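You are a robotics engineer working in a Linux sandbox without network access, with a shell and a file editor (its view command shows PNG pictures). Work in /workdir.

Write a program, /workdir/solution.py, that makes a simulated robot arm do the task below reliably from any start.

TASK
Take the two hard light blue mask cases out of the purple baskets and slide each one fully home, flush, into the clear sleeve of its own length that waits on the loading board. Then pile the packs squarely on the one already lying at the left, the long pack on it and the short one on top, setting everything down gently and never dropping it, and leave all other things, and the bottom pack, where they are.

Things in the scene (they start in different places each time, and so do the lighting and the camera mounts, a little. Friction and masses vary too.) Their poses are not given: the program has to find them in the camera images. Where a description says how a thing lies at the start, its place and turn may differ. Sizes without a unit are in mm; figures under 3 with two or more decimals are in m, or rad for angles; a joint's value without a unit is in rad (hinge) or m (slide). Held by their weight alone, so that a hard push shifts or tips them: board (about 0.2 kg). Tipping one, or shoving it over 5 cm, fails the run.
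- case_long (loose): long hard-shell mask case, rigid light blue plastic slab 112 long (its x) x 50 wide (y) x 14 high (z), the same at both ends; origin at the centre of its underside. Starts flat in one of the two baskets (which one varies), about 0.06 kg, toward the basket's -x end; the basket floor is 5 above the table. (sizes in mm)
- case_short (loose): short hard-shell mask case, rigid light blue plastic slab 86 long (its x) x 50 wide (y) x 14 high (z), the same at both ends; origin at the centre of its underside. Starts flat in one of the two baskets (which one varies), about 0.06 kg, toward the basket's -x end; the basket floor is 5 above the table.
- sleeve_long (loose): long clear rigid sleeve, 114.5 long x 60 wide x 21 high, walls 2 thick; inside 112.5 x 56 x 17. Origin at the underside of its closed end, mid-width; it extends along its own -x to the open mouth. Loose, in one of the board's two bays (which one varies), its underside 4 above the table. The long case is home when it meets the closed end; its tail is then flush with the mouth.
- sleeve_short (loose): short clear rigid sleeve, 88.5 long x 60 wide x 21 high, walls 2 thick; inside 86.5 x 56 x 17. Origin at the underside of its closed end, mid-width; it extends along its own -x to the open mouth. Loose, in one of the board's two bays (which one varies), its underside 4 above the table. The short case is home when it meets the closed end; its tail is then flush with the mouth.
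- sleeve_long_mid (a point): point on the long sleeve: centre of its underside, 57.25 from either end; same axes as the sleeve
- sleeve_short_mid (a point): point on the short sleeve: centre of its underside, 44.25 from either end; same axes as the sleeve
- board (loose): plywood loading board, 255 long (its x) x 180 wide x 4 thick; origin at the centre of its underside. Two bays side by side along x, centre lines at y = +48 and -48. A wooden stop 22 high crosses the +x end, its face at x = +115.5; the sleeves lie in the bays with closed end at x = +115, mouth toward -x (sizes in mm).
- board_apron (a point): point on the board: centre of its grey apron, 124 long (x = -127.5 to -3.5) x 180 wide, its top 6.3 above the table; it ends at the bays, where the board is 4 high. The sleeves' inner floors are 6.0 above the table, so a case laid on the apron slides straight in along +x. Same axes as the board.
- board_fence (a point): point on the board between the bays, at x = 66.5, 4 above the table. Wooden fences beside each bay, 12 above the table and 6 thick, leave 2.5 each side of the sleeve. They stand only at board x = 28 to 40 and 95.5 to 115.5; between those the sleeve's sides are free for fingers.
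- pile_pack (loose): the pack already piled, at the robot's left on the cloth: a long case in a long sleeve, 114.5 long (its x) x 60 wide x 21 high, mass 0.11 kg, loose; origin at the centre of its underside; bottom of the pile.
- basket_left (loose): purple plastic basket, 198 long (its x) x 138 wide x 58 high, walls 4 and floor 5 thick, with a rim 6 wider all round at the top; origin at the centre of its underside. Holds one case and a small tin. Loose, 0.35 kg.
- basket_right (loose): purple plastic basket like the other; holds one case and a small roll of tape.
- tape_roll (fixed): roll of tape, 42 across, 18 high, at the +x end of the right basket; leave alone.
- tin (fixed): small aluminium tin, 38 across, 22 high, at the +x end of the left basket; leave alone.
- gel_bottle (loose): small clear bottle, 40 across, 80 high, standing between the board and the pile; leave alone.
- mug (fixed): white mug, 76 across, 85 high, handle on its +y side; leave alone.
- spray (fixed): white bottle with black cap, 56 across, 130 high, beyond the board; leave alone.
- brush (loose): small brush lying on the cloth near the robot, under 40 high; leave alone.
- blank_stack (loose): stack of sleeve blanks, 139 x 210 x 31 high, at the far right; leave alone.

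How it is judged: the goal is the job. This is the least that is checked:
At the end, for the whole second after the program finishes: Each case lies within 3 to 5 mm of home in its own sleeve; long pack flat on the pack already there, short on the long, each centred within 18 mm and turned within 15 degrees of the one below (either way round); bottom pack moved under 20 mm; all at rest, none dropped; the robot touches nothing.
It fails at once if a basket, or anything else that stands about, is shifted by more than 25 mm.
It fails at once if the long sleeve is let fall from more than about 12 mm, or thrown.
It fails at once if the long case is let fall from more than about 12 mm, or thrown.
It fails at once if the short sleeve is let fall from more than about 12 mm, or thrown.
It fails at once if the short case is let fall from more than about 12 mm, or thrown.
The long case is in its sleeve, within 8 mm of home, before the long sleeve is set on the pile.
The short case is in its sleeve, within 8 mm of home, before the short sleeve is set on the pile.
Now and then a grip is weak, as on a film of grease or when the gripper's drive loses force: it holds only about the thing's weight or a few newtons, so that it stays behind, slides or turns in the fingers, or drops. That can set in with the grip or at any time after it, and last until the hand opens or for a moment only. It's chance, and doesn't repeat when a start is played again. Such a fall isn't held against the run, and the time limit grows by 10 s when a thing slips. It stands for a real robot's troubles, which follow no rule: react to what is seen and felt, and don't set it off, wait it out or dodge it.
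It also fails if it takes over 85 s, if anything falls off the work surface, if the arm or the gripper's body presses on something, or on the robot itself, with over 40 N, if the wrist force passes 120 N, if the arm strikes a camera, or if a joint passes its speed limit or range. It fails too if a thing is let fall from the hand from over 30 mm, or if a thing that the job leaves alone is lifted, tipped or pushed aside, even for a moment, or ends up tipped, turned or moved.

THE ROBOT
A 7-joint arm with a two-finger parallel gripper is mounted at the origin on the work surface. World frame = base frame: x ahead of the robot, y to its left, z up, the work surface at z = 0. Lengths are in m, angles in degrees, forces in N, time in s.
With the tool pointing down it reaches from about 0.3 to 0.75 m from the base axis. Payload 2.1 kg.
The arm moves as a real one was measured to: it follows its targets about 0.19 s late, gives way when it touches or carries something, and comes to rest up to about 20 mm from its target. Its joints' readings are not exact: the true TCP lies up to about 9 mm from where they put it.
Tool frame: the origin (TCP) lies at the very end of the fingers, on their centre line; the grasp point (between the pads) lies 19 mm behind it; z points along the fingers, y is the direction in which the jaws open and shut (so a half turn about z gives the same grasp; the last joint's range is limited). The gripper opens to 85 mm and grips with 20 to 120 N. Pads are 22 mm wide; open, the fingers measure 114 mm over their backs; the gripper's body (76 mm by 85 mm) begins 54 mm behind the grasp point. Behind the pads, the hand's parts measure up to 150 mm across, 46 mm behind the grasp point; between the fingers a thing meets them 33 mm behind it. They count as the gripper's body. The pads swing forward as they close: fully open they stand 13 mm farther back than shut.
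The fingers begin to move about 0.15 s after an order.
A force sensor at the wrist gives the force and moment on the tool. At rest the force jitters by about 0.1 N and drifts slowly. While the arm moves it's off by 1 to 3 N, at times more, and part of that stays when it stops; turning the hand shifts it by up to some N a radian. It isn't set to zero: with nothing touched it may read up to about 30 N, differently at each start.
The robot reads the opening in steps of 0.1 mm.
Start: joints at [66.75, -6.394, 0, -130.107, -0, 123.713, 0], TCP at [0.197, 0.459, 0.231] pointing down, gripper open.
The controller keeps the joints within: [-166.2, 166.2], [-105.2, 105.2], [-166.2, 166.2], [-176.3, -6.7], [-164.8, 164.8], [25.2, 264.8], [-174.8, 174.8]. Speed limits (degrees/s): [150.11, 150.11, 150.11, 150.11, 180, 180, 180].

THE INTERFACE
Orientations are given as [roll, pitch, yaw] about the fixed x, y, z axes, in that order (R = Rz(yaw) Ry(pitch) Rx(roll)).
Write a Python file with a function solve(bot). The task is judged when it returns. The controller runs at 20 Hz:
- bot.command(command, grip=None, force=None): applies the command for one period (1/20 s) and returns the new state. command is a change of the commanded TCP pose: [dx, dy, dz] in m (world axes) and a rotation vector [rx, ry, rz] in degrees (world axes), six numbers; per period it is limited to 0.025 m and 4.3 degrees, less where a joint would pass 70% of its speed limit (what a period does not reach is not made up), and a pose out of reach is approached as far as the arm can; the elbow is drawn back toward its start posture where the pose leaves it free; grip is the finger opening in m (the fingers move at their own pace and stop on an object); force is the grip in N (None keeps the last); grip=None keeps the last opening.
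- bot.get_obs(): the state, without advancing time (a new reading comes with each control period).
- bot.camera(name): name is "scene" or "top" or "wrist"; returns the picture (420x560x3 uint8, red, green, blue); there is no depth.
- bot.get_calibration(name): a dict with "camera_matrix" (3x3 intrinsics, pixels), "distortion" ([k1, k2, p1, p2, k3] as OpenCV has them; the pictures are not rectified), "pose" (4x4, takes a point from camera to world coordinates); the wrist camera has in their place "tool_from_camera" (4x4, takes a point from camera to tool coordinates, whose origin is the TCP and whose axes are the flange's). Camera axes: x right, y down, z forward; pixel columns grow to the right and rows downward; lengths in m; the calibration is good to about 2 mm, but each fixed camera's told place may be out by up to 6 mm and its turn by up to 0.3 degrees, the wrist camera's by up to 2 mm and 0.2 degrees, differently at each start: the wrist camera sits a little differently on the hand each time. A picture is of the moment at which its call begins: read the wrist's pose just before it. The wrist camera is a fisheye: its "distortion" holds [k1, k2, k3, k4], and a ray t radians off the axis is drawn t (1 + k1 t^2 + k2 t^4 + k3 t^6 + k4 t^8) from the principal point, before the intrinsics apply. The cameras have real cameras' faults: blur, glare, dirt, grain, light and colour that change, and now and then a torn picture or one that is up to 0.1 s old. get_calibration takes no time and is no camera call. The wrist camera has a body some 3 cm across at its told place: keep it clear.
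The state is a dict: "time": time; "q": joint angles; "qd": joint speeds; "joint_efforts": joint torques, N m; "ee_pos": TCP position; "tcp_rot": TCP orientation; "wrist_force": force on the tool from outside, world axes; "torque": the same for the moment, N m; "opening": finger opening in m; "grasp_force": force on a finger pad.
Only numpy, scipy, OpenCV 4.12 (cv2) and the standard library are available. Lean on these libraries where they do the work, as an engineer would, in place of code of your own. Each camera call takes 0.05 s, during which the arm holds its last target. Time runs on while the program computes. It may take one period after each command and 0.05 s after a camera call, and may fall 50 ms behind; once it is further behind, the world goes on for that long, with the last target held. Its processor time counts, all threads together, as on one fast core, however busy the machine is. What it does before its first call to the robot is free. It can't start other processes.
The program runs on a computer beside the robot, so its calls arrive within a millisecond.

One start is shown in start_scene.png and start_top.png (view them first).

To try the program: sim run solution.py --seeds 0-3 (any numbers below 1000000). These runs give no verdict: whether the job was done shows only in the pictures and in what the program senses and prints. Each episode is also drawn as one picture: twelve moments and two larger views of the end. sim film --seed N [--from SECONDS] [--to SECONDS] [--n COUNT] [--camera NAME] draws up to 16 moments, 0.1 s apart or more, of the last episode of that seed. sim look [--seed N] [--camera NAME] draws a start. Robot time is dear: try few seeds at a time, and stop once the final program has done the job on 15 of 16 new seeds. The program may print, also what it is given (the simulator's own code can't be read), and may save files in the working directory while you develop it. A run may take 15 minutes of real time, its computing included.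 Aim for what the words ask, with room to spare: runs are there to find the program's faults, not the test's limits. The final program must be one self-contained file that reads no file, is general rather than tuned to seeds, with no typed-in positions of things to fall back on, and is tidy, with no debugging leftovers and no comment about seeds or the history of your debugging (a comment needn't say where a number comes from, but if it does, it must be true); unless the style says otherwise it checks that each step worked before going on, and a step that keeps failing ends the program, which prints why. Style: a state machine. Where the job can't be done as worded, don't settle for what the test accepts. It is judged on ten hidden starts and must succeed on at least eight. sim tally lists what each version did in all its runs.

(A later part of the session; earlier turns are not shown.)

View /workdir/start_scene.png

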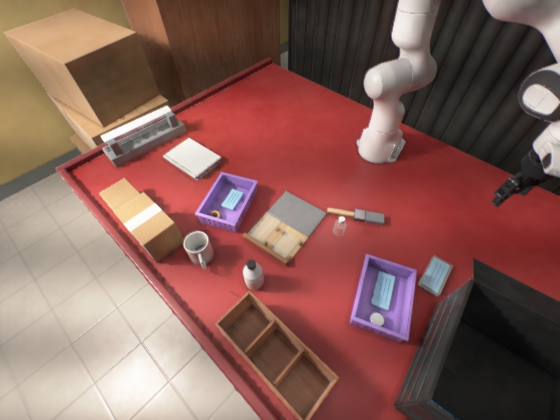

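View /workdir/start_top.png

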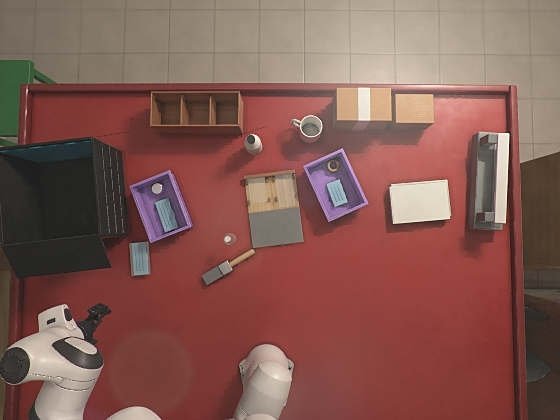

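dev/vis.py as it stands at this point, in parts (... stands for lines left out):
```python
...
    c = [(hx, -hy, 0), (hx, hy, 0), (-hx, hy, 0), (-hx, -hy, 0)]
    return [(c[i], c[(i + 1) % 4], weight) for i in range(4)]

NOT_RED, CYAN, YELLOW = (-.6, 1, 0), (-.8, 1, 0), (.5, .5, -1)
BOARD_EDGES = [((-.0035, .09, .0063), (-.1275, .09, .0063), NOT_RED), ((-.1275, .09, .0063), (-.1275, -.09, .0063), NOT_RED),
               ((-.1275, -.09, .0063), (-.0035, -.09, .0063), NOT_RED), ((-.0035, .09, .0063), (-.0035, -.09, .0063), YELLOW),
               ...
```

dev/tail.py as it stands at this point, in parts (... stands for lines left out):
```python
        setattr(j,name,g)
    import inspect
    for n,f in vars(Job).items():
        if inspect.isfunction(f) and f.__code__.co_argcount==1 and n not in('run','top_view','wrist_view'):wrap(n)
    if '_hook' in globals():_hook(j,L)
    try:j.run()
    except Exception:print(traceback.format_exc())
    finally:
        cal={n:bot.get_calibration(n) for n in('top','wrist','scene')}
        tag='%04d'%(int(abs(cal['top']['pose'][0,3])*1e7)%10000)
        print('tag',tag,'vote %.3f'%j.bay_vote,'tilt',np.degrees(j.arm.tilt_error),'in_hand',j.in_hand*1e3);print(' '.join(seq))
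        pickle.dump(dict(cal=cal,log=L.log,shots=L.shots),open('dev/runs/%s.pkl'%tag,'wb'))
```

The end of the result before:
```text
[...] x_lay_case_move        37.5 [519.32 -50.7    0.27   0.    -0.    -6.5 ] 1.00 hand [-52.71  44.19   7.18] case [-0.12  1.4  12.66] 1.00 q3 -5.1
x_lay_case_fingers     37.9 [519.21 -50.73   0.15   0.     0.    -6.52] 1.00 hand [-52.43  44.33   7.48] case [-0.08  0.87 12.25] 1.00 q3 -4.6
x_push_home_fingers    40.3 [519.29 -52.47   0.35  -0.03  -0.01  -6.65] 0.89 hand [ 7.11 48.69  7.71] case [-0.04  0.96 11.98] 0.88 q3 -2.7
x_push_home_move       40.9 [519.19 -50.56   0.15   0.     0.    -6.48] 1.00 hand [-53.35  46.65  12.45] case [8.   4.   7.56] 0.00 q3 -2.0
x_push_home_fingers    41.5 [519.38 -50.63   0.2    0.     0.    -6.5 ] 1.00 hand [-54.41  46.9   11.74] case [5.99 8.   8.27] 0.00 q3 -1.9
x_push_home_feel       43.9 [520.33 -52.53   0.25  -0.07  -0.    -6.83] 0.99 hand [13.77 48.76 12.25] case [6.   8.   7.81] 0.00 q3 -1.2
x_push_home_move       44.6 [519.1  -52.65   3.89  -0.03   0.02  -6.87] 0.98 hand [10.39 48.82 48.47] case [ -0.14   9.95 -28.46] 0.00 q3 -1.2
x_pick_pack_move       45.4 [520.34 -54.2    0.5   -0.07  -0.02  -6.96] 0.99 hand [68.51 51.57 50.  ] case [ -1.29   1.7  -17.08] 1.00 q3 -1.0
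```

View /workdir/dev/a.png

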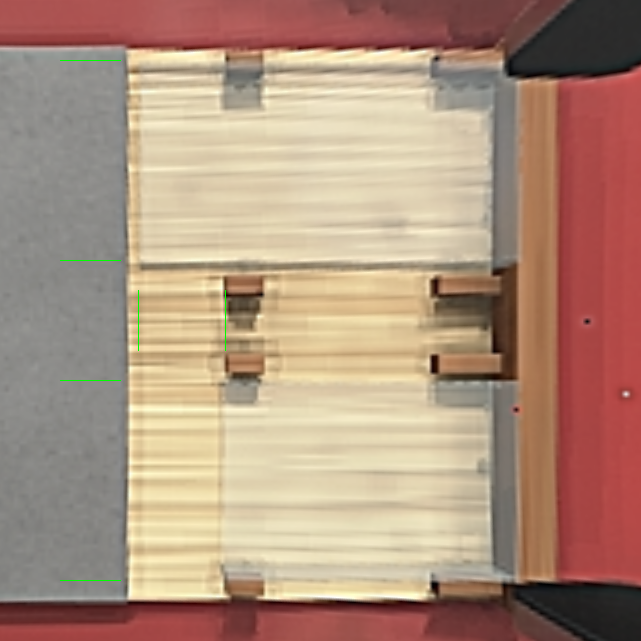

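```bash
cd /workdir; python3 dev/show.py 6112 43 52
```

View /workdir/dev/b.png

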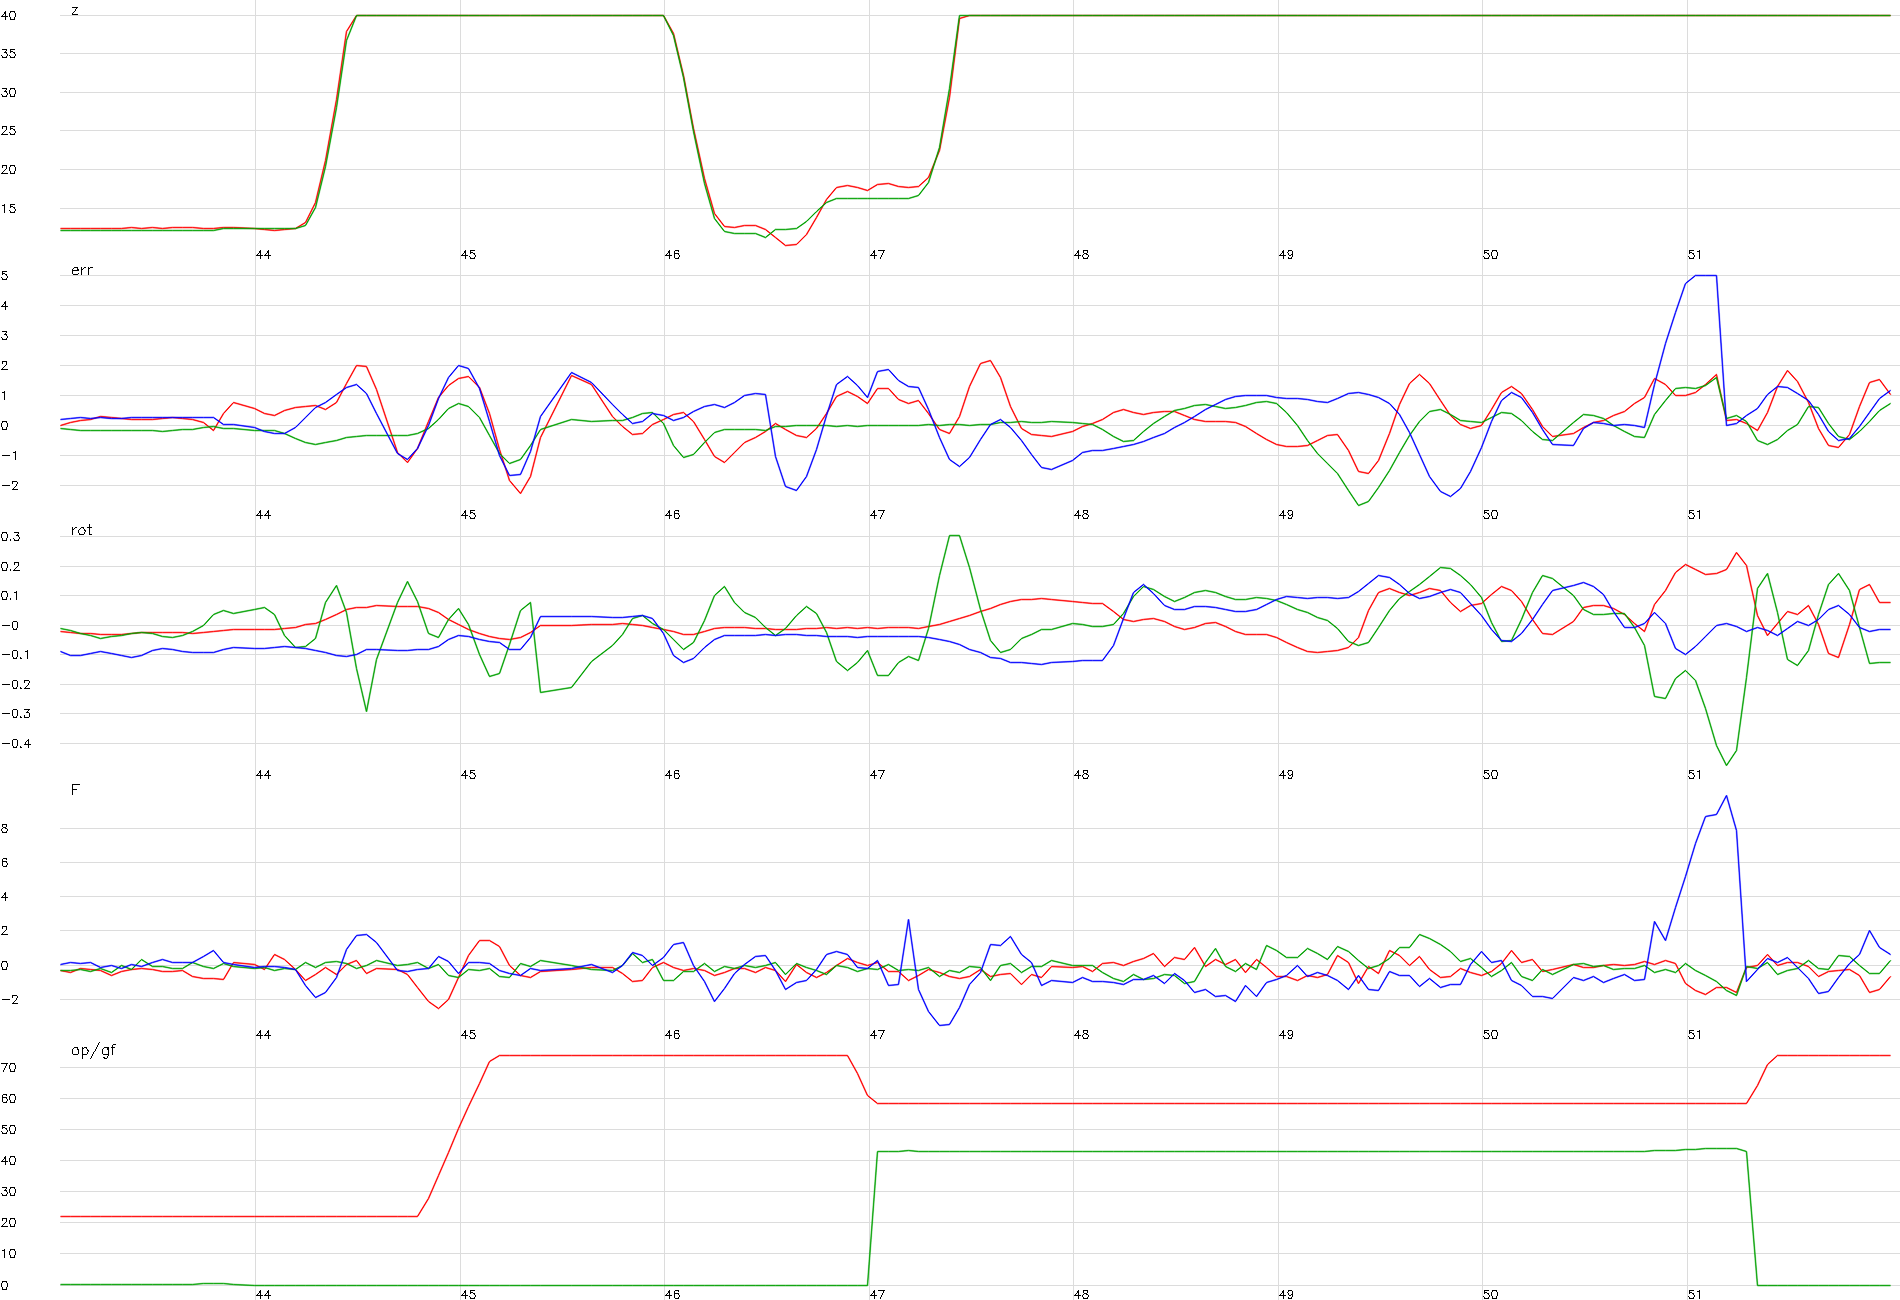

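```bash
cd /workdir; python3 - <<'E'
s=open('solution.py').read()
def rep(a,b,n=1):
    global s
    assert s.count(a)==n,(a,s.count(a))
    s=s.replace(a,b)
rep("""PLANE_SPREAD = np.array([.01, .01, .0001, .001, .001, .05])
LEVEL_SPREAD = np.array([.01, .01, .005, .003, .003, .05])
TILTED_SPREAD = np.array([.01, .01, .005, .015, .015, .05])
""","""
# How far a pose may be from its guess.
PLANE_SPREAD = np.array([.02, .02, .0001, .001, .001, .1])
LEVEL_SPREAD = np.array([.02, .02, .01, .003, .003, .1])
TILTED_SPREAD = np.array([.02, .02, .01, .03, .03, .1])
FREE_SPREAD = np.array([.02, .02, .03, .03, .2, .1])
""")
rep("NOT_RED, CYAN, YELLOW, GREEN = (-.6, 1, 0), (-.8, 1, 0), (.5, .5, -1), (0, 1, 0)","NOT_RED, CYAN, YELLOW = (-.6, 1, 0), (-.8, 1, 0), (.5, .5, -1)")
a=s.index("def slab_look");b=s.index("def case_edges")
s=s[:a]+'''def case_look(length, ground):
    return [(length / 2 + .016, CASE_WIDTH / 2 + .016, 0, ground), (length / 2, CASE_WIDTH / 2, 0, BLUE)]


def pile_look(length=LONG):
    """A pile of packs from above, with one of this length on top."""
    return [(LONG / 2 + .016, PACK_WIDTH / 2 + .014, 0, CLOTH), (length / 2 + .001, PACK_WIDTH / 2, 0, HAZY_RED),
            (max(length, .9 * LONG) / 2, CASE_WIDTH / 2 - .001, 0, PALE_BLUE)]


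'''+s[b:]
rep("c = corners(length - .002, CASE_WIDTH - .002)","c = np.array([(1, -1, 0), (1, 1, 0), (-1, 1, 0), (-1, -1, 0)]) * (length / 2 - .001, CASE_WIDTH / 2 - .001, 0)")
rep("def fit_edges(",'''def search_case(view, length, around, reach, turns, cell, heights=(0,), avoid=()):
    """Best match of a case on any ground, at any of these heights over the pose."""
    return max((search(view, case_look(length, ground), shifted(around, dz=dz), reach, turns, cell, avoid)
                for ground in (CLOTH, PURPLE, GREY, WOOD) for dz in heights), key=lambda match: match[1])


def fit_edges(''')
a=s.index("class Arm:")
s=s[:a]+'''class Arm:
    """Makes the soft, sticky arm follow a reference to about a millimetre, and works the gripper."""

    def __init__(self, bot):
        self.bot = bot
        self.tilt_error = np.zeros(2)       # of the joints' reading, about the radial and tangential axes
        self.yaw_error = 0.
        self.read(bot.get_obs())
        self.sent = flat(*self.pose[:3], self.pose[5])
        self.refs = [self.pose] * 5
        self.trim = np.zeros(7)
        self.grip, self.squeeze = None, GRIP_FORCE
        self.held_width = None

    def read(self, obs):
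        R = Rot.from_euler("xyz", obs["tcp_rot"], degrees=True).as_matrix()
        self.obs, self.opening, self.pad_force = obs, obs["opening"], obs["grasp_force"]
        self.wrench = np.r_[obs["wrist_force"], obs["torque"]]
        self.pose = np.r_[obs["ee_pos"], R[1, 2], -R[0, 2], np.arctan2(R[1, 0], R[0, 0]) - self.yaw_error]
        self.pose[3:5] -= self.bearing() @ self.tilt_error

    def bearing(self):
        c, s = self.pose[:2] / np.linalg.norm(self.pose[:2])
        return np.array([[c, -s], [s, c]])

    def correct_reading(self, tilt, yaw):
        """Take in how far the hand's reported orientation was found to be out."""
        self.tilt_error += self.bearing().T @ tilt
        self.yaw_error += yaw
        self.sent[5] -= yaw
        self.read(self.obs)
        self.refs = [self.pose] * 5

    @property
    def ref(self):
        return self.refs[0]

'''+s[s.index("    def step(self, ref):"):s.index("    def halt(self):")]+'''    def halt(self):
        self.refs = [flat(*self.pose[:3], self.ref[5])] * 5

    def check_hold(self):
        """Brake and report it if the fingers have closed on nothing."""
        if self.held_width and self.opening < self.held_width - .006:
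            self.held_width = None
            velocity = self.refs[0] - self.refs[1]
            for share in (.8, .6, .4, .2, 0):
                self.step(self.ref + share * velocity)
            raise Trouble("it slipped from the fingers", "lost")

    def move(self, *targets, speed=.42, accel=1.3, limit=15., settle=.15):
        """Go smoothly through the targets. Returns False, having stopped, on meeting `limit` newtons."""
        start, rest = self.ref, self.wrench[:3]
        legs = np.diff([start, *targets], axis=0)
        distance, angle = np.linalg.norm(legs[:, :3], axis=1), abs(legs[:, 5])
        times = np.max([1.875 * distance / speed, np.sqrt(5.77 * distance / accel), 1.6 * angle,
                        np.full(len(legs), .25)], axis=0)
        begins = np.r_[0, np.cumsum(times[:-1] - .4 * np.minimum(times[:-1], times[1:]))]
        for t in np.arange(DT, (begins + times).max() + settle + DT, DT):
            u = np.clip((t - begins) / times, 0, 1)
            self.step(start + (u ** 3 * (10 - 15 * u + 6 * u ** 2)) @ legs)
            self.check_hold()
            if np.linalg.norm(self.wrench[:3] - rest) > limit:
                self.halt()
                return False
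        return True

    def travel(self, *targets, **options):
        if not self.move(*targets, **options):
            raise Trouble("the hand met something on its way")

    def feel(self, target, speed, stopped):
        """Go straight to the target, unless `stopped(change of wrench)` holds for two periods.

        `speed(distance left)` sets the pace. Returns whether it was stopped.
        """
        readings = []
        for _ in range(5):
            self.step(self.ref)
            readings.append(self.wrench)
        rest, trim, start = np.median(readings, axis=0), self.trim, self.ref
        length = np.linalg.norm(target[:3] - start[:3]) + 1e-6
        done, pace, hits, spare = 0., 0., 0, 4
        while spare:
            pace = min(pace + .2 * DT, speed(length - done))
            done = min(length, done + pace * DT)
            spare -= done == length
            self.step(start + (target - start) * done / length)
            self.check_hold()
            hits = hits + 1 if stopped(self.wrench - rest) else 0
            if hits == 2:
                self.trim = trim
                self.halt()
                return True
        return False

    def fingers(self, opening):
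        """Move the fingers and wait until they arrive or stop on something."""
        self.grip, self.held_width = opening, None
        self.hold(.2)
        for _ in range(20):
            before = self.opening
            self.step(self.ref)
            if abs(self.opening - before) < .0003 or abs(self.opening - opening) < .001:
                break

    def grasp(self, width):
        """Close on a thing of this width; if that is not what the fingers find, open them again."""
        was = self.opening
        self.squeeze = GRIP_FORCE
        self.fingers(0.)
        if abs(self.opening - width) < .004:
            self.held_width = width
            return True
        self.fingers(was)
        return False


# ------------------------------------------------------------------------------------------ job

# Height of the TCP over the underside of the thing gripped.
CASE_GRIP_Z = .004 - tip_setback(CASE_WIDTH)
PACK_GRIP_Z = .006 - tip_setback(PACK_WIDTH)
STRAY_GRIP_Z = .011 - tip_setback(PACK_WIDTH)       # keeps the tips above the board's fences
ENTRY_SHIFTS = (0, .0015, -.0015, .003, -.003)      # sideways, for successive tries at a sleeve's mouth


@dataclass
class Item:
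    """A case and its sleeve."""
    name: str
    length: float
    pose: np.ndarray = None                 # of the case, wherever it was last known to lie
    bay_y: float = 0.
    stage: str = "case"                     # "case", "pack" in its bay, "stray" pack, or "piled"
    disturbed: bool = False                 # it has fallen, so its height and tilt are unknown
    entry_tries: int = 0

    @property
    def mouth_x(self):
        return CLOSED_END_X - self.length - SLEEVE_EXTRA


class Job:
    """The state machine. Each state is a method that returns the name of the next, or raises Trouble.

    survey > view_pile > view_board > choose, and then for the long and the short case:
        pick_case > lay_case > enter_case > push_home > choose > pick_pack > pile_pack > check_pile > choose
    After a slip:
        lost > find > pick_case, or > pick_stray > return_pack > push_home
    """

    TRIES = 5

    def __init__(self, bot):
        self.bot, self.arm = bot, Arm(bot)
        self.calibration = {name: bot.get_calibration(name) for name in ("top", "wrist")}
        self.items = [Item("long", LONG), Item("short", SHORT)]
        self.item = self.items[0]
        self.board = self.pile = None       # the board's underside and the pile's top face
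        self.pile_in_doubt = False
        self.bay_vote = 0.
        self.in_hand = np.zeros(2)          # where the wrist camera puts a held case, from the TCP
        self.grip_z = 0.                    # height of the TCP over the underside of what is held
        self.rear_x = 0.                    # on the board: the end of what is to be pushed home

    def run(self):
        state, failures = "survey", Counter()
        while state != "done":
            try:
                state = getattr(self, state)()
            except Trouble as trouble:
                print(f"{self.arm.obs['time']:.1f} s, {state} ({self.item.name}): {trouble}")
                failures[state, self.item.name] += 1
                if failures[state, self.item.name] == self.TRIES:
                    print(f"Stopping: {state} failed {self.TRIES} times.")
                    return
                state = trouble.state or state
        print(f"Both packs are piled, at {self.arm.obs['time']:.1f} s.")

    # ---- measuring

    def top_view(self):
        frames = [self.bot.camera("top") for _ in range(3)]
        return View(cv2.GaussianBlur(np.median(frames, axis=0), (0, 0), .6), self.calibration["top"])

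    def wrist_view(self):
        self.arm.read(self.bot.get_obs())
        return View(self.bot.camera("wrist"), self.calibration["wrist"], self.arm.pose, self.arm.opening)

    def measure(self, fit, spread=(.001, .001, .002, .01, .01, .012), least=.55):
        """Fit wrist pictures until two agree, as one may be torn or stale. Returns their mean, or None."""
        poses = []
        for _ in range(5):
            pose, quality = fit(self.wrist_view())
            if quality >= least:
                for other in poses:
                    if (abs(pose - other) < spread).all():
                        return (pose + other) / 2
                poses.append(pose)
            self.arm.hold(DT)
        return None

    def measure_pile(self, guess, length):
        def fit(view):
            pose, _ = search(view, pile_look(length), guess, .025, range(-9, 10, 3), .002)
            return search(view, pile_look(length), pose, .003, np.arange(-2, 2.1, .5), .0007)

        return self.measure(fit, (.002, .002, 1, 1, 1, .02))

    def measure_board(self):
        pose = self.measure(lambda view: fit_edges(view, BOARD_EDGES, self.board, LEVEL_SPREAD, (13, 4, 3)))
        if pose is None:
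            raise Trouble("the board's edges are not where they were")
        self.board = flat(*pose[:3], pose[5])

    def measure_lying(self):
        """Look at the case from above and note its pose."""
        item = self.item
        self.go_over(at_height(shifted(facing_out(item.pose), .02), max(.09, item.pose[2] + .06)))
        heights, spread = ((-.015, 0, .015), FREE_SPREAD) if item.disturbed else ((0,), PLANE_SPREAD)
        guess, _ = search_case(self.wrist_view(), item.length, item.pose, .025, range(-9, 10, 3), .002, heights)
        pose = self.measure(lambda view: fit_edges(view, case_edges(item.length), guess, spread, (7, 4, 3)),
                            (.0015, .0015, .004, .1, .1, .02))
        if pose is None:
            raise Trouble("the wrist camera does not find it", "find")
        pose[2] = max(pose[2], self.board[2] + CASE_HEIGHT)
        item.pose = facing_out(pose)

    def measure_held(self, top):
        """The pose in the hand's frame of a held case whose top should be this high over the TCP, or None."""
        def fit(view):
            hand = self.arm.pose
            guess = np.r_[to_world(hand, [*self.in_hand, top]), hand[3:]]
            pose, share = fit_edges(view, case_edges(self.item.length), guess, FREE_SPREAD, (9, 4, 3))
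            return np.r_[to_local(hand, pose[:3]), pose[3:] - hand[3:]], share

        return self.measure(fit, (.0015, .001, .004, .1, .1, .02))

    def on_board(self, pose):
        return to_local(self.board, pose[:3])

    # ---- moving

    def go_over(self, target, **options):
        """Go to the target; if it is not close by, cross at carrying height."""
        arm, path = self.arm, [target]
        if np.linalg.norm(target[:2] - arm.ref[:2]) > .04:
            if target[2] < CARRY_Z - .02:
                path.insert(0, at_height(target, CARRY_Z))
            if arm.ref[2] < CARRY_Z - .02:
                path.insert(0, at_height(arm.ref, CARRY_Z))
        arm.travel(*path, **options)

    def before_bay(self, x, z, y=0.):
        """The hand's pose on the bay's centre line, at this x and z of the board."""
        return shifted(self.board, x, self.item.bay_y - self.in_hand[1] + y, z)

    def take(self, underside, grip_z, width):
        """Come down round a thing and close on it. A basket's rim may stop the finger links a little high."""
        arm = self.arm
        target = shifted(underside, dz=grip_z)
        near = shifted(target, dz=.002)
        arm.move(at_height(near, max(near[2] + .015, arm.ref[2] - .01)), shifted(near, dz=.002), speed=.14, limit=6)
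        stopped = arm.pose[2] > target[2] + .007 or arm.feel(target, lambda left: .012, lambda wrench: wrench[2] > 2)
        if arm.pose[2] > target[2] + .008:
            arm.move(shifted(arm.ref, dz=.03), limit=50)
            raise Trouble("the fingers met something on the way down")
        if stopped:
            swing = tip_setback(arm.opening) - tip_setback(width)
            arm.move(at_height(target, np.clip(target[2] + .0055, arm.pose[2], arm.pose[2] + swing)), settle=0)
        was = arm.opening
        if not arm.grasp(width):
            raise Trouble("the fingers did not close on it")
        if arm.pad_force < GRIP_FORCE / 2:
            arm.fingers(was)
            raise Trouble("the grip is weak")
        self.grip_z = arm.pose[2] - underside[2]

    def set_down(self, rest):
        """Lower what is held until it rests; `rest` is where the hand should then be. Returns whether it does.

        A thing that has turned in the fingers touches early, and is pressed level under a lighter grip.
        """
        arm = self.arm
        if not arm.move(at_height(rest, max(rest[2] + .02, arm.ref[2] - .01)), shifted(rest, dz=.011), speed=.2, limit=6):
            arm.move(shifted(arm.ref, dz=.005))

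        def resting(wrench):
            early = arm.pose[2] > rest[2] + .005
            if early and wrench[2] > 3:
                arm.squeeze = 20
            return wrench[2] > (9 if early else 1.5)

        return arm.feel(shifted(rest, dz=-.005), lambda left: np.clip(3 * (left - .007), .012, .03), resting)

    # ---- states: finding things

    def survey(self):
        view = self.top_view()
        board, score = search_table(view, BOARD_LOOK, .005, range(-50, 51, 10))
        scores, baskets = [score], []
        for _ in range(2):
            basket, score = search_table(view, BASKET_LOOK, .05, range(-60, 61, 15), [(b, .13) for b in baskets])
            baskets.append(basket)
            scores.append(score)
        taken = [(board, .12)] + [(basket, .1) for basket in baskets]
        pile, score = search_table(view, pile_look(), PACK_HEIGHT, range(-90, 90, 12), taken)
        if min(score, *scores) < .4:
            raise Trouble("the board, a basket or the pile is not to be seen")
        self.pile = facing_out(pile)
        self.board, _ = fit_edges(view, BOARD_EDGES, at_height(board, 0), PLANE_SPREAD, (3, 2))
        self.bay_vote = short_sleeve_vote(view, self.board)
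        matches = [[search(view, case_look(item.length, PURPLE), at_height(basket, BASKET_FLOOR + CASE_HEIGHT),
                           .05, range(-24, 25, 4), .003) for basket in baskets] for item in self.items]
        long_in = int(matches[0][1][1] + matches[1][0][1] > matches[0][0][1] + matches[1][1][1])
        self.items[0].pose, self.items[1].pose = matches[0][long_in][0], matches[1][1 - long_in][0]
        return "view_pile"

    def view_pile(self):
        self.arm.grip = .07
        self.go_over(at_height(shifted(self.pile, .03, -.02), CARRY_Z))
        pose = self.measure_pile(self.pile, LONG)
        if pose is None:
            raise Trouble("the wrist camera does not find the pile")
        self.pile, self.pile_in_doubt = pose, False
        return "choose" if self.item.bay_y else "view_board"

    def view_board(self):
        """Measure the board from two places, which also shows how far the hand's tilt and yaw readings are out."""
        arm, hands, boards = self.arm, [], []
        arm.grip = .085
        for x in (-.03, .07):
            arm.travel(shifted(self.board, x, 0, CARRY_Z + .01), settle=.25)
            guess, _ = search(self.wrist_view(), BOARD_LOOK, at_height(self.board, .005), .025, range(-4, 5, 2), .003)
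            pose = self.measure(lambda view: fit_edges(view, BOARD_EDGES, at_height(guess, 0), TILTED_SPREAD, (9, 4, 3)))
            if pose is None:
                raise Trouble("the wrist camera does not find the board")
            hands.append(arm.pose)
            boards.append(pose)
        self.bay_vote += short_sleeve_vote(self.wrist_view(), pose)
        self.items[1].bay_y = np.copysign(BAY_Y, self.bay_vote)
        self.items[0].bay_y = -self.items[1].bay_y
        step, drift = (hands[0] - hands[1])[:3], (boards[1] - boards[0])[:3]
        error = np.r_[0, 0, 0, np.mean(boards, axis=0)[3:5], np.cross(step, drift)[2] / (step @ step)]
        centre = arm.pose[:3] + to_local(error, pose[:3] - arm.pose[:3])
        self.board = flat(*centre, pose[5] - error[5])
        self.pile[5] -= error[5]
        for thing in (self.pile, *(item.pose for item in self.items)):
            thing[2] += self.board[2]
        arm.correct_reading(error[3:5], error[5])
        return "choose"

    def choose(self):
        for self.item in self.items:
            if self.item.stage == "case":
                return "pick_case"
            if self.item.stage == "pack":
                return "view_pile" if self.pile_in_doubt else "pick_pack"
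        return "done"

    # ---- states: the case

    def pick_case(self):
        arm, item = self.arm, self.item
        arm.grip = CASE_WIDTH + .012
        self.measure_lying()
        self.take(shifted(item.pose, dz=-CASE_HEIGHT), CASE_GRIP_Z, CASE_WIDTH)
        arm.travel(at_height(arm.ref, max(CARRY_Z, arm.ref[2] + .03)))
        self.in_hand[0] = 0
        held = self.measure_held(CASE_HEIGHT - self.grip_z)
        if held is not None:
            self.in_hand = held[:2]
        return "lay_case"

    def lay_case(self):
        """Lay the case on the apron, let it settle flat, and take it again at full depth."""
        arm, item = self.arm, self.item
        x = APRON_END_X - .005 - item.length / 2 - self.in_hand[0]
        self.go_over(at_height(self.before_bay(x, 0), CARRY_Z), settle=0)
        self.set_down(self.before_bay(x, APRON_TOP + self.grip_z))
        item.pose = shifted(self.board, x, item.bay_y, APRON_TOP + CASE_HEIGHT)
        arm.fingers(CASE_WIDTH + .005)
        arm.move(self.before_bay(x, APRON_TOP + CASE_GRIP_Z), settle=0)
        if not arm.grasp(CASE_WIDTH):
            raise Trouble("the case is not between the fingers", "lost")
        return "enter_case"

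    def enter_case(self):
        """Guide the case's nose into the mouth, and on until the fingers are near the sleeve."""
        arm, item = self.arm, self.item
        arm.move(shifted(arm.ref, dz=arm.pose[2] - arm.ref[2] + .0008), settle=.05)
        self.measure_board()
        held = self.measure_held(CASE_HEIGHT - CASE_GRIP_Z)
        if held is not None:
            self.in_hand[0] = held[0]
        z, y = self.on_board(arm.ref)[2], ENTRY_SHIFTS[item.entry_tries % len(ENTRY_SHIFTS)]
        touch_x = item.mouth_x - item.length / 2 - self.in_hand[0]
        arm.travel(self.before_bay(touch_x - .008, z, y), accel=.5, limit=8, settle=.05)
        board_before, across = self.board, to_rot(self.board).apply([0, 1, 0])

        # The light board slides under about 1 N. That shows best in the wrist's moment, and in the picture.
        caught = arm.feel(self.before_bay(touch_x + .006, z, y), lambda left: .018,
                          lambda wrench: wrench[3:] @ across > .12 + .1 * max(0, wrench[2]))
        self.measure_board()
        if caught or to_local(board_before, self.board[:3])[0] > .0025:
            item.entry_tries += 1
            arm.move(self.before_bay(touch_x - .009, z - .0008, y), accel=.5)
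            arm.fingers(CASE_WIDTH + .005)
            arm.grasp(CASE_WIDTH)
            raise Trouble("the case caught on the sleeve's mouth")
        arm.travel(self.before_bay(item.mouth_x - PAD_HALF - .008, z, y), speed=.08, limit=6, settle=.1)
        self.rear_x = self.on_board(arm.pose)[0] + self.in_hand[0] - item.length / 2
        arm.fingers(CASE_WIDTH + .012)
        return "push_home"

    def push_home(self):
        """Get behind the case and push it with two finger tips until the pads feel the stop."""
        arm, item = self.arm, self.item
        z, home_x = APRON_TOP + .005, item.mouth_x - PAD_HALF
        behind = self.before_bay(self.rear_x - PAD_HALF - .008, z)
        arm.travel(at_height(behind, max(behind[2], arm.ref[2])), behind, limit=8, settle=0)
        arm.fingers(.022)
        pads = []

        def stopped(wrench):
            pads.append(arm.pad_force)
            near = self.on_board(arm.pose)[0] > home_x - .005
            return pads[-1] > max(.2, 2 * np.median(pads)) if near else len(pads) > 4 and min(pads[-4:]) > .35

        met = arm.feel(self.before_bay(home_x + .006, z), lambda left: np.clip(3 * (left - .009), .01, .05), stopped)
        end_x = self.on_board(arm.pose)[0]
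        arm.move(shifted(arm.ref, -.005), settle=0)
        self.measure_board()
        self.rear_x = self.on_board(arm.pose)[0] + PAD_HALF + .005
        if not met or end_x < home_x - .005:
            raise Trouble("the case jammed short of home" if met else "the push did not meet the stop")
        arm.travel(shifted(arm.ref, dz=.04), settle=0)
        item.stage, item.disturbed = "pack", False
        return "choose"

    # ---- states: the pack

    def pack_in_bay(self):
        return self.before_bay((self.item.mouth_x + CLOSED_END_X) / 2 + .001, BAY_FLOOR)

    def pick_pack(self):
        arm, item = self.arm, self.item
        arm.grip = PACK_WIDTH + .014
        above = shifted(self.pack_in_bay(), dz=.045)
        if np.linalg.norm(above[:2] - arm.ref[:2]) > .12:
            self.go_over(above)
        else:
            arm.travel(at_height(arm.ref, above[2]), above)
        self.measure_board()
        item.pose = shifted(self.pack_in_bay(), dz=CASE_IN_PACK)
        self.take(self.pack_in_bay(), PACK_GRIP_Z, PACK_WIDTH)
        held = self.measure_held(CASE_IN_PACK - self.grip_z)
        self.in_hand[0] = 0 if held is None else held[0]
        if self.in_hand[0] < -.004:
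            arm.fingers(PACK_WIDTH + .014)
            self.rear_x = item.mouth_x + self.in_hand[0]
            arm.travel(shifted(arm.ref, dz=.03))
            raise Trouble("the case is not flush", "push_home")
        return "pile_pack"

    def pile_pack(self):
        arm, item = self.arm, self.item
        rest = shifted(self.pile, .001, -self.in_hand[1], self.grip_z)
        arm.travel(at_height(shifted(arm.ref, -.002), CARRY_Z), at_height(shifted(rest, -.035), CARRY_Z), accel=1.1)
        held = self.measure_held(CASE_IN_PACK - self.grip_z)
        if held is None or abs(held[0] - self.in_hand[0]) > .003:
            raise Trouble("the pack has turned in the fingers, or the case has slid in it", "return_pack")
        if not self.set_down(rest):
            self.pile_in_doubt = True
            raise Trouble("the pile was not felt under the pack", "return_pack")
        return "check_pile"

    def check_pile(self):
        arm, item = self.arm, self.item
        arm.fingers(PACK_WIDTH + .012)
        top = shifted(self.pile, dz=PACK_HEIGHT)
        arm.travel(at_height(arm.ref, top[2] + .03), at_height(shifted(top, .04), top[2] + .07))
        pose = self.measure_pile(top, item.length)
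        if pose is None or np.linalg.norm(pose[:2] - top[:2]) > .008 or abs(pose[5] - top[5]) > np.radians(6):
            item.stage, item.disturbed, self.pile_in_doubt = "stray", True, True
            item.pose = shifted(top if pose is None else pose, dz=CASE_IN_PACK - PACK_HEIGHT)
            raise Trouble("the pack does not lie squarely on the pile", "pick_stray")
        self.pile, item.stage = top, "piled"
        return "choose"

    # ---- states: recovering from a slip

    def lost(self):
        arm, item = self.arm, self.item
        from_pile = to_local(self.pile, arm.pose[:3])
        if item.stage != "case" and np.hypot(*from_pile[:2]) < .008 and from_pile[2] < .03:
            return "check_pile"
        self.pile_in_doubt |= np.hypot(*from_pile[:2]) < .15
        item.stage = "case" if item.stage == "case" else "stray"
        item.pose = at_height(arm.ref, self.board[2] + CASE_IN_PACK)
        return "find"

    def find(self):
        """Look from high up for a case near where it was lost."""
        arm, item = self.arm, self.item
        around = at_height(facing_out(item.pose), self.board[2] + CASE_IN_PACK)
        arm.move(at_height(arm.ref, max(CARRY_Z, arm.ref[2])), settle=0)
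        arm.grip = .07
        arm.travel(at_height(shifted(around, .04), .17))
        others = [(other.pose, .035) for other in self.items if other is not item and other.stage == "case"]
        view = self.wrist_view()
        pose, score = search_case(view, item.length, around, .17, range(-90, 90, 12), .004, (0, .04),
                                  others + [(self.pile, .04)])
        pose, score = search_case(view, item.length, pose, .012, range(-8, 9, 4), .002, (-.02, 0, .02))
        if score < .6:
            if np.linalg.norm(around[:2] - self.pile[:2]) > .12:
                raise Trouble("it is not to be seen")
            on_pile = shifted(self.pile, dz=CASE_IN_PACK)
            pose, _ = search_case(view, item.length, on_pile, .04, range(-40, 41, 5), .002)
        item.pose, item.disturbed = at_height(pose, max(pose[2], around[2])), True
        return "pick_case" if item.stage == "case" else "pick_stray"

    def pick_stray(self):
        arm, item = self.arm, self.item
        arm.grip = PACK_WIDTH + .016
        self.measure_lying()
        self.take(shifted(item.pose, dz=-CASE_IN_PACK), STRAY_GRIP_Z, PACK_WIDTH)
        return "return_pack"

    def return_pack(self):
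        """Put a pack back in its bay, clear of the stop, so that its case can be pushed home again."""
        arm, item = self.arm, self.item
        x = self.on_board(self.pack_in_bay())[0] - .012
        self.go_over(at_height(self.before_bay(x, 0), CARRY_Z), accel=1.1)
        self.measure_board()
        for x in (x, x - .02):
            rest = self.before_bay(x, BAY_FLOOR + max(self.grip_z, STRAY_GRIP_Z) + .001)
            self.set_down(rest)
            if arm.pose[2] < rest[2] + .012:
                break
            arm.move(shifted(arm.ref, dz=.01))
        arm.fingers(PACK_WIDTH + .012)
        arm.travel(at_height(arm.ref, self.board[2] + .04), settle=0)
        self.rear_x = x - item.length / 2 - .012
        return "push_home"


def solve(bot):
    cv2.setNumThreads(1)
    Job(bot).run()
'''
rep("from dataclasses","from collections import Counter\nfrom dataclasses")
rep("PAD_HALF = .011\n","CASE_IN_PACK = .016                     # height of a case's top over its sleeve's underside\nPAD_HALF = .011\n")
rep("SAG_FORCE = 3.","GRIP_FORCE = 40\nSAG_FORCE = 3.")
rep("A case's or a pack's pose is that of the centre of its top face.","A case's pose, and the pile's, is that of the centre of its top face.")
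open('solution.py','w').write(s)
t=open('dev/tail.py').read()
t=t.replace("n not in('run','top_view','wrist_view')","n not in('run','top_view','wrist_view','measure_board','measure_lying','pack_in_bay')")
t=t.replace("    if '_hook'","""    notes=[];U=np.array([1e3]*3+[57.3]*3)
    def note(obj,name,fmt):
        f=getattr(obj,name)
        def g(*a,**k):
            r=f(*a,**k);seq.append(fmt(a,r));return r
        setattr(obj,name,g)
    note(j,'measure_held',lambda a,r:'held%s'%(None if r is None else (r-[0,0,a[0],0,0,0])*U))
    note(j,'set_down',lambda a,r:'down(%s %.1f gz %.1f)'%(r,(j.arm.pose[2]-a[0][2])*1e3,j.grip_z*1e3))
    note(j,'measure_board',lambda a,r:'B%s'%(j.board*U)[[0,1,2,5]])
    note(j,'measure_pile',lambda a,r:'P%s'%(None if r is None else ((r-a[0])*U)[[0,1,5]]))
    note(j,'measure_lying',lambda a,r:'C%s'%(j.item.pose*U)[[0,1,2,5]])
    if '_hook'""").replace("'in_hand',","'yaw %.2f'%np.degrees(j.arm.yaw_error),'in_hand',").replace("print(' '.join(seq))","print(' '.join(' '.join(seq).split()).replace(' choose','\\n choose'))")
open('dev/tail.py','w').write(t)
E
time sh dev/go.sh 0-3
```

```text
seed 0: ran (61.75 s, 0.4 s of it while the program computed)
  peaks (forces smoothed over 0.04 s; joint_speed as a share of its limit): {'wrist_N': 7.53, 'joint_speed': 0.52}
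  printed:
    Both packs are piled, at 60.3 s.
    tag 6878 vote 0.075 tilt [-0.7 -0.3] yaw 1.27 in_hand [-2.9  1.5]
    survey@0.0 view_pile@0.5 P[ 1.7 -3.9 0. ] view_board@3.1
     choose@6.4 pick_case@6.4 C[ 445.7 -374.7 21.1 21.3] held[-0.6 1.1 -1.4 0.1 2.9 -0.5] lay_case@11.7 down(True -0.3 gz 1.5) enter_case@15.9 B[568. -86.3 0.9 -9.4] held[-0.2 2. 0.2 -0. -0.5 0.4] B[568. -86.3 1. -9.5] push_home@19.3 B[568.7 -86.7 1.1 -9.2]
     choose@24.1 pick_pack@24.1 B[569. -87.5 1.2 -9.3] held[-3.1 3.2 1.1 -0. 2. 0.3] pile_pack@27.2 held[-3.4 3. 3.5 -0. 0.5 0. ] down(True -2.2 gz 1.5) check_pile@32.6 P[ 1.9 -0.6 -0.5]
     choose@34.0 pick_case@34.0 C[602.3 223.8 21.1 22. ] held[-2.6 1.5 0.5 -0.1 1.7 -0.4] lay_case@38.9 down(True 1.0 gz 2.0) enter_case@43.1 B[569.5 -86.5 1.5 -9.1] held[-0.1 2.4 4.5 -0.1 -6. 1.6] B[569.7 -87. 1.8 -9.2] push_home@46.5 B[570.3 -87. 1.7 -9.4]
     choose@51.0 pick_pack@51.0 B[570.5 -87.6 2.2 -9.5] held[-2.9 1.1 0.3 0.1 2.9 -0.4] pile_pack@54.0 held[-5.3 1.8 2.5 -0.1 1.2 -0.3] down(True -1.6 gz 1.6) check_pile@59.0 P[-1.4 0.9 -1. ]
     choose@60.4
seed 1: ran (86.11 s, 0.31 s of it while the program computed)
  peaks (forces smoothed over 0.04 s; joint_speed as a share of its limit): {'wrist_N': 7.9, 'joint_speed': 0.43}
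  printed:
    55.0 s, pick_pack (short): the case is not flush
    62.5 s, pick_pack (short): the case is not flush
    69.9 s, pick_pack (short): the case is not flush
    77.3 s, pick_pack (short): the case is not flush
    84.7 s, pick_pack (short): the case is not flush
    Stopping: pick_pack failed 5 times.
    tag 1818 vote 0.277 tilt [-0.8 -0.2] yaw 1.35 in_hand [-5.1 -0.6]
    survey@0.0 view_pile@0.4 P[ 10. -10.1 -0.5] view_board@2.2
     choose@5.6 pick_case@5.6 C[ 385.5 -399.3 20.3 -14.9] held[-0.7 -0.4 -1.4 -0.1 3.9 -0.5] lay_case@11.2 down(True -1.2 gz 1.6) enter_case@15.9 B[593.5 -75.7 0.7 3.4] held[-0.4 -0.3 0.4 0.1 0.6 -0.4] B[593.6 -75.8 0.7 3.4] push_home@19.3 B[594.3 -76.1 0.8 3.5]
     choose@24.2 pick_pack@24.2 B[594.7 -76.4 0.8 3.5] held[-2.7 0. -0.5 0. 1. -1. ] pile_pack@27.3 held[-3. 0.7 4.5 -0. 1.9 0.1] down(True -2.1 gz 1.7) check_pile@32.7 P[ 2. 0.4 -0.5]
     choose@34.1 pick_case@34.1 C[635.7 192.2 20.3 -18.2] held[-2.6 -0.6 0.3 -0. 0.7 -0.2] lay_case@38.9 down(True -0.1 gz 1.7) enter_case@43.1 B[594.9 -75.6 0.8 3.7] held[-2.7 0. 1. 0. -0.7 0.1] B[595.1 -75.8 1. 3.7] push_home@46.5 B[595.7 -75.8 1. 3.5]
     choose@51.1 pick_pack@51.1 B[596. -76.1 1.4 3.4] held[-5.3 0.2 -1.5 0. 2.3 0.3] push_home@55.0 B[597.4 -75.7 1.1 3.3]
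     choose@58.6 pick_pack@58.6 B[597.7 -76.1 1.4 3.1] held[-5.2 0.3 -1.5 0. 1.9 0.3] push_home@62.5 B[598.8 -75.4 1.1 3. ]
     choose@66.1 pick_pack@66.1 B[599.2 -75.8 1.4 2.9] held[-4.9 0.5 -0.8 -0.1 0.4 -0.1] push_home@69.9 B[600.4 -75.2 1.1 2.8]
     choose@73.5 pick_pack@73.5 B[600.7 -75.6 1.5 2.7] held[-5.2 0.5 -1.3 -0. 1.1 0.1] push_home@77.3 B[601.9 -75. 1.1 2.5]
     choose@80.9 pick_pack@80.9 B[602.2 -75.4 1.4 2.4] held[-5.1 0.5 1.7 -0.1 -3.8 -0.1]
seed 2: ran (60.75 s, 0.4 s of it while the program computed)
  peaks (forces smoothed over 0.04 s; joint_speed as a share of its limit): {'wrist_N': 8.84, 'joint_speed': 0.38}
  printed:
    Both packs are piled, at 59.3 s.
    tag 6112 vote 0.089 tilt [-0.6 -0.2] yaw 1.24 in_hand [-3.1  0.8]
    survey@0.0 view_pile@0.5 P[ 0.4 -1.2 -1.5] view_board@2.1
     choose@5.7 pick_case@5.7 C[ 499. -315.3 19.5 5.6] held[ 0. 0.6 -2.2 0.1 1.2 -0.7] lay_case@10.7 down(True 0.5 gz 1.8) enter_case@14.9 B[516.6 -51.4 0.2 -8.1] held[ 0.8 0.9 -2.1 0. -0.6 -0. ] B[516.7 -51.6 0.2 -8.1] push_home@18.3 B[517.4 -52. 0.2 -8. ]
     choose@23.1 pick_pack@23.1 B[517.7 -52.7 0.1 -8. ] held[-2.5 1.5 -0.4 0. 0. -0.1] pile_pack@26.2 held[-3.3 1.6 -3.9 -0.1 1. -0.3] down(True 3.0 gz 1.4) check_pile@31.4 P[ 1.1 0.7 -0.5]
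     choose@32.7 pick_case@32.7 C[570.6 270.9 19.5 4.1] held[-0.8 0.8 -0.5 0. 1.4 -0.3] lay_case@37.5 down(True -0.3 gz 1.8) enter_case@42.0 B[518. -51.7 0.1 -7.8] held[-0. 0.7 -1.8 0.1 0.9 -0.5] B[518.1 -52.1 0.2 -7.9] push_home@45.4 B[519. -52.3 0.2 -8.2]
     choose@49.9 pick_pack@49.9 B[519.3 -52.8 0.4 -8.3] held[-3.1 1.5 0. 0. 0.5 -0.4] pile_pack@52.9 held[-5.1 2. 1.8 -0.1 -0.3 0.1] down(True -1.4 gz 1.6) check_pile@58.0 P[-2. 0.1 -1. ]
     choose@59.4
seed 3: ran (63.05 s, 0.35 s of it while the program computed)
  peaks (forces smoothed over 0.04 s; joint_speed as a share of its limit): {'wrist_N': 7.55, 'joint_speed': 0.4}
  printed:
    Both packs are piled, at 61.6 s.
    tag 6409 vote 0.165 tilt [-0.7 -0. ] yaw 1.47 in_hand [-3.3  0.6]
    survey@0.0 view_pile@0.5 P[ 2.6 4.4 -0.5] view_board@1.9
     choose@5.3 pick_case@5.3 C[610.4 224.6 20.4 -2.1] held[-1.3 0.4 -0.4 0.1 -0.1 -0.1] lay_case@10.2 down(True -0.6 gz 1.7) enter_case@14.9 B[559.7 -44.4 1.2 0.7] held[-0.4 0.7 -2.1 0. -0.5 0.3] B[559.7 -44.5 1.1 0.7] push_home@18.4 B[560.4 -44.6 1. 0.8]
     choose@23.3 pick_pack@23.3 B[560.8 -45.1 0.8 0.7] held[-2.6 -0.2 0. 0.1 0.2 -0.3] pile_pack@26.4 held[-3.5 0. 0.4 -0.1 1.3 -0.2] down(True -2.0 gz 1.5) check_pile@31.8 P[ 1.7 1.1 -0.5]
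     choose@33.1 pick_case@33.1 C[ 442.8 -350.5 20.4 -13.6] held[-0.1 0.6 0.8 0.1 -0.7 -0.3] lay_case@40.0 down(True 4.6 gz 1.5) enter_case@44.4 B[560.7 -44. 1. 1. ] held[ 0.4 0.5 -0.7 0. 0.1 -0.2] B[560.8 -44.2 1. 0.9] push_home@47.8 B[561.8 -44.3 1.2 0.7]
     choose@52.5 pick_pack@52.5 B[562.3 -44.5 1.8 0.5] held[-3.3 0.7 0.6 0. -1.4 -0. ] pile_pack@55.5 held[-5. 1. 0.9 -0. -0.9 0.2] down(True -1.2 gz 1.7) check_pile@60.4 P[-1.1 -0.6 -1. ]
     choose@61.7
seed 0 drawn, picture: /workdir/pics/film_11_0.png
seed 1 drawn, picture: /workdir/pics/film_11_1.png
seed 2 drawn, picture: /workdir/pics/film_11_2.png
seed 3 drawn, picture: /workdir/pics/film_11_3.png
4 run

real	2m2.859s
user	0m0.035s
sys	0m0.016s
```

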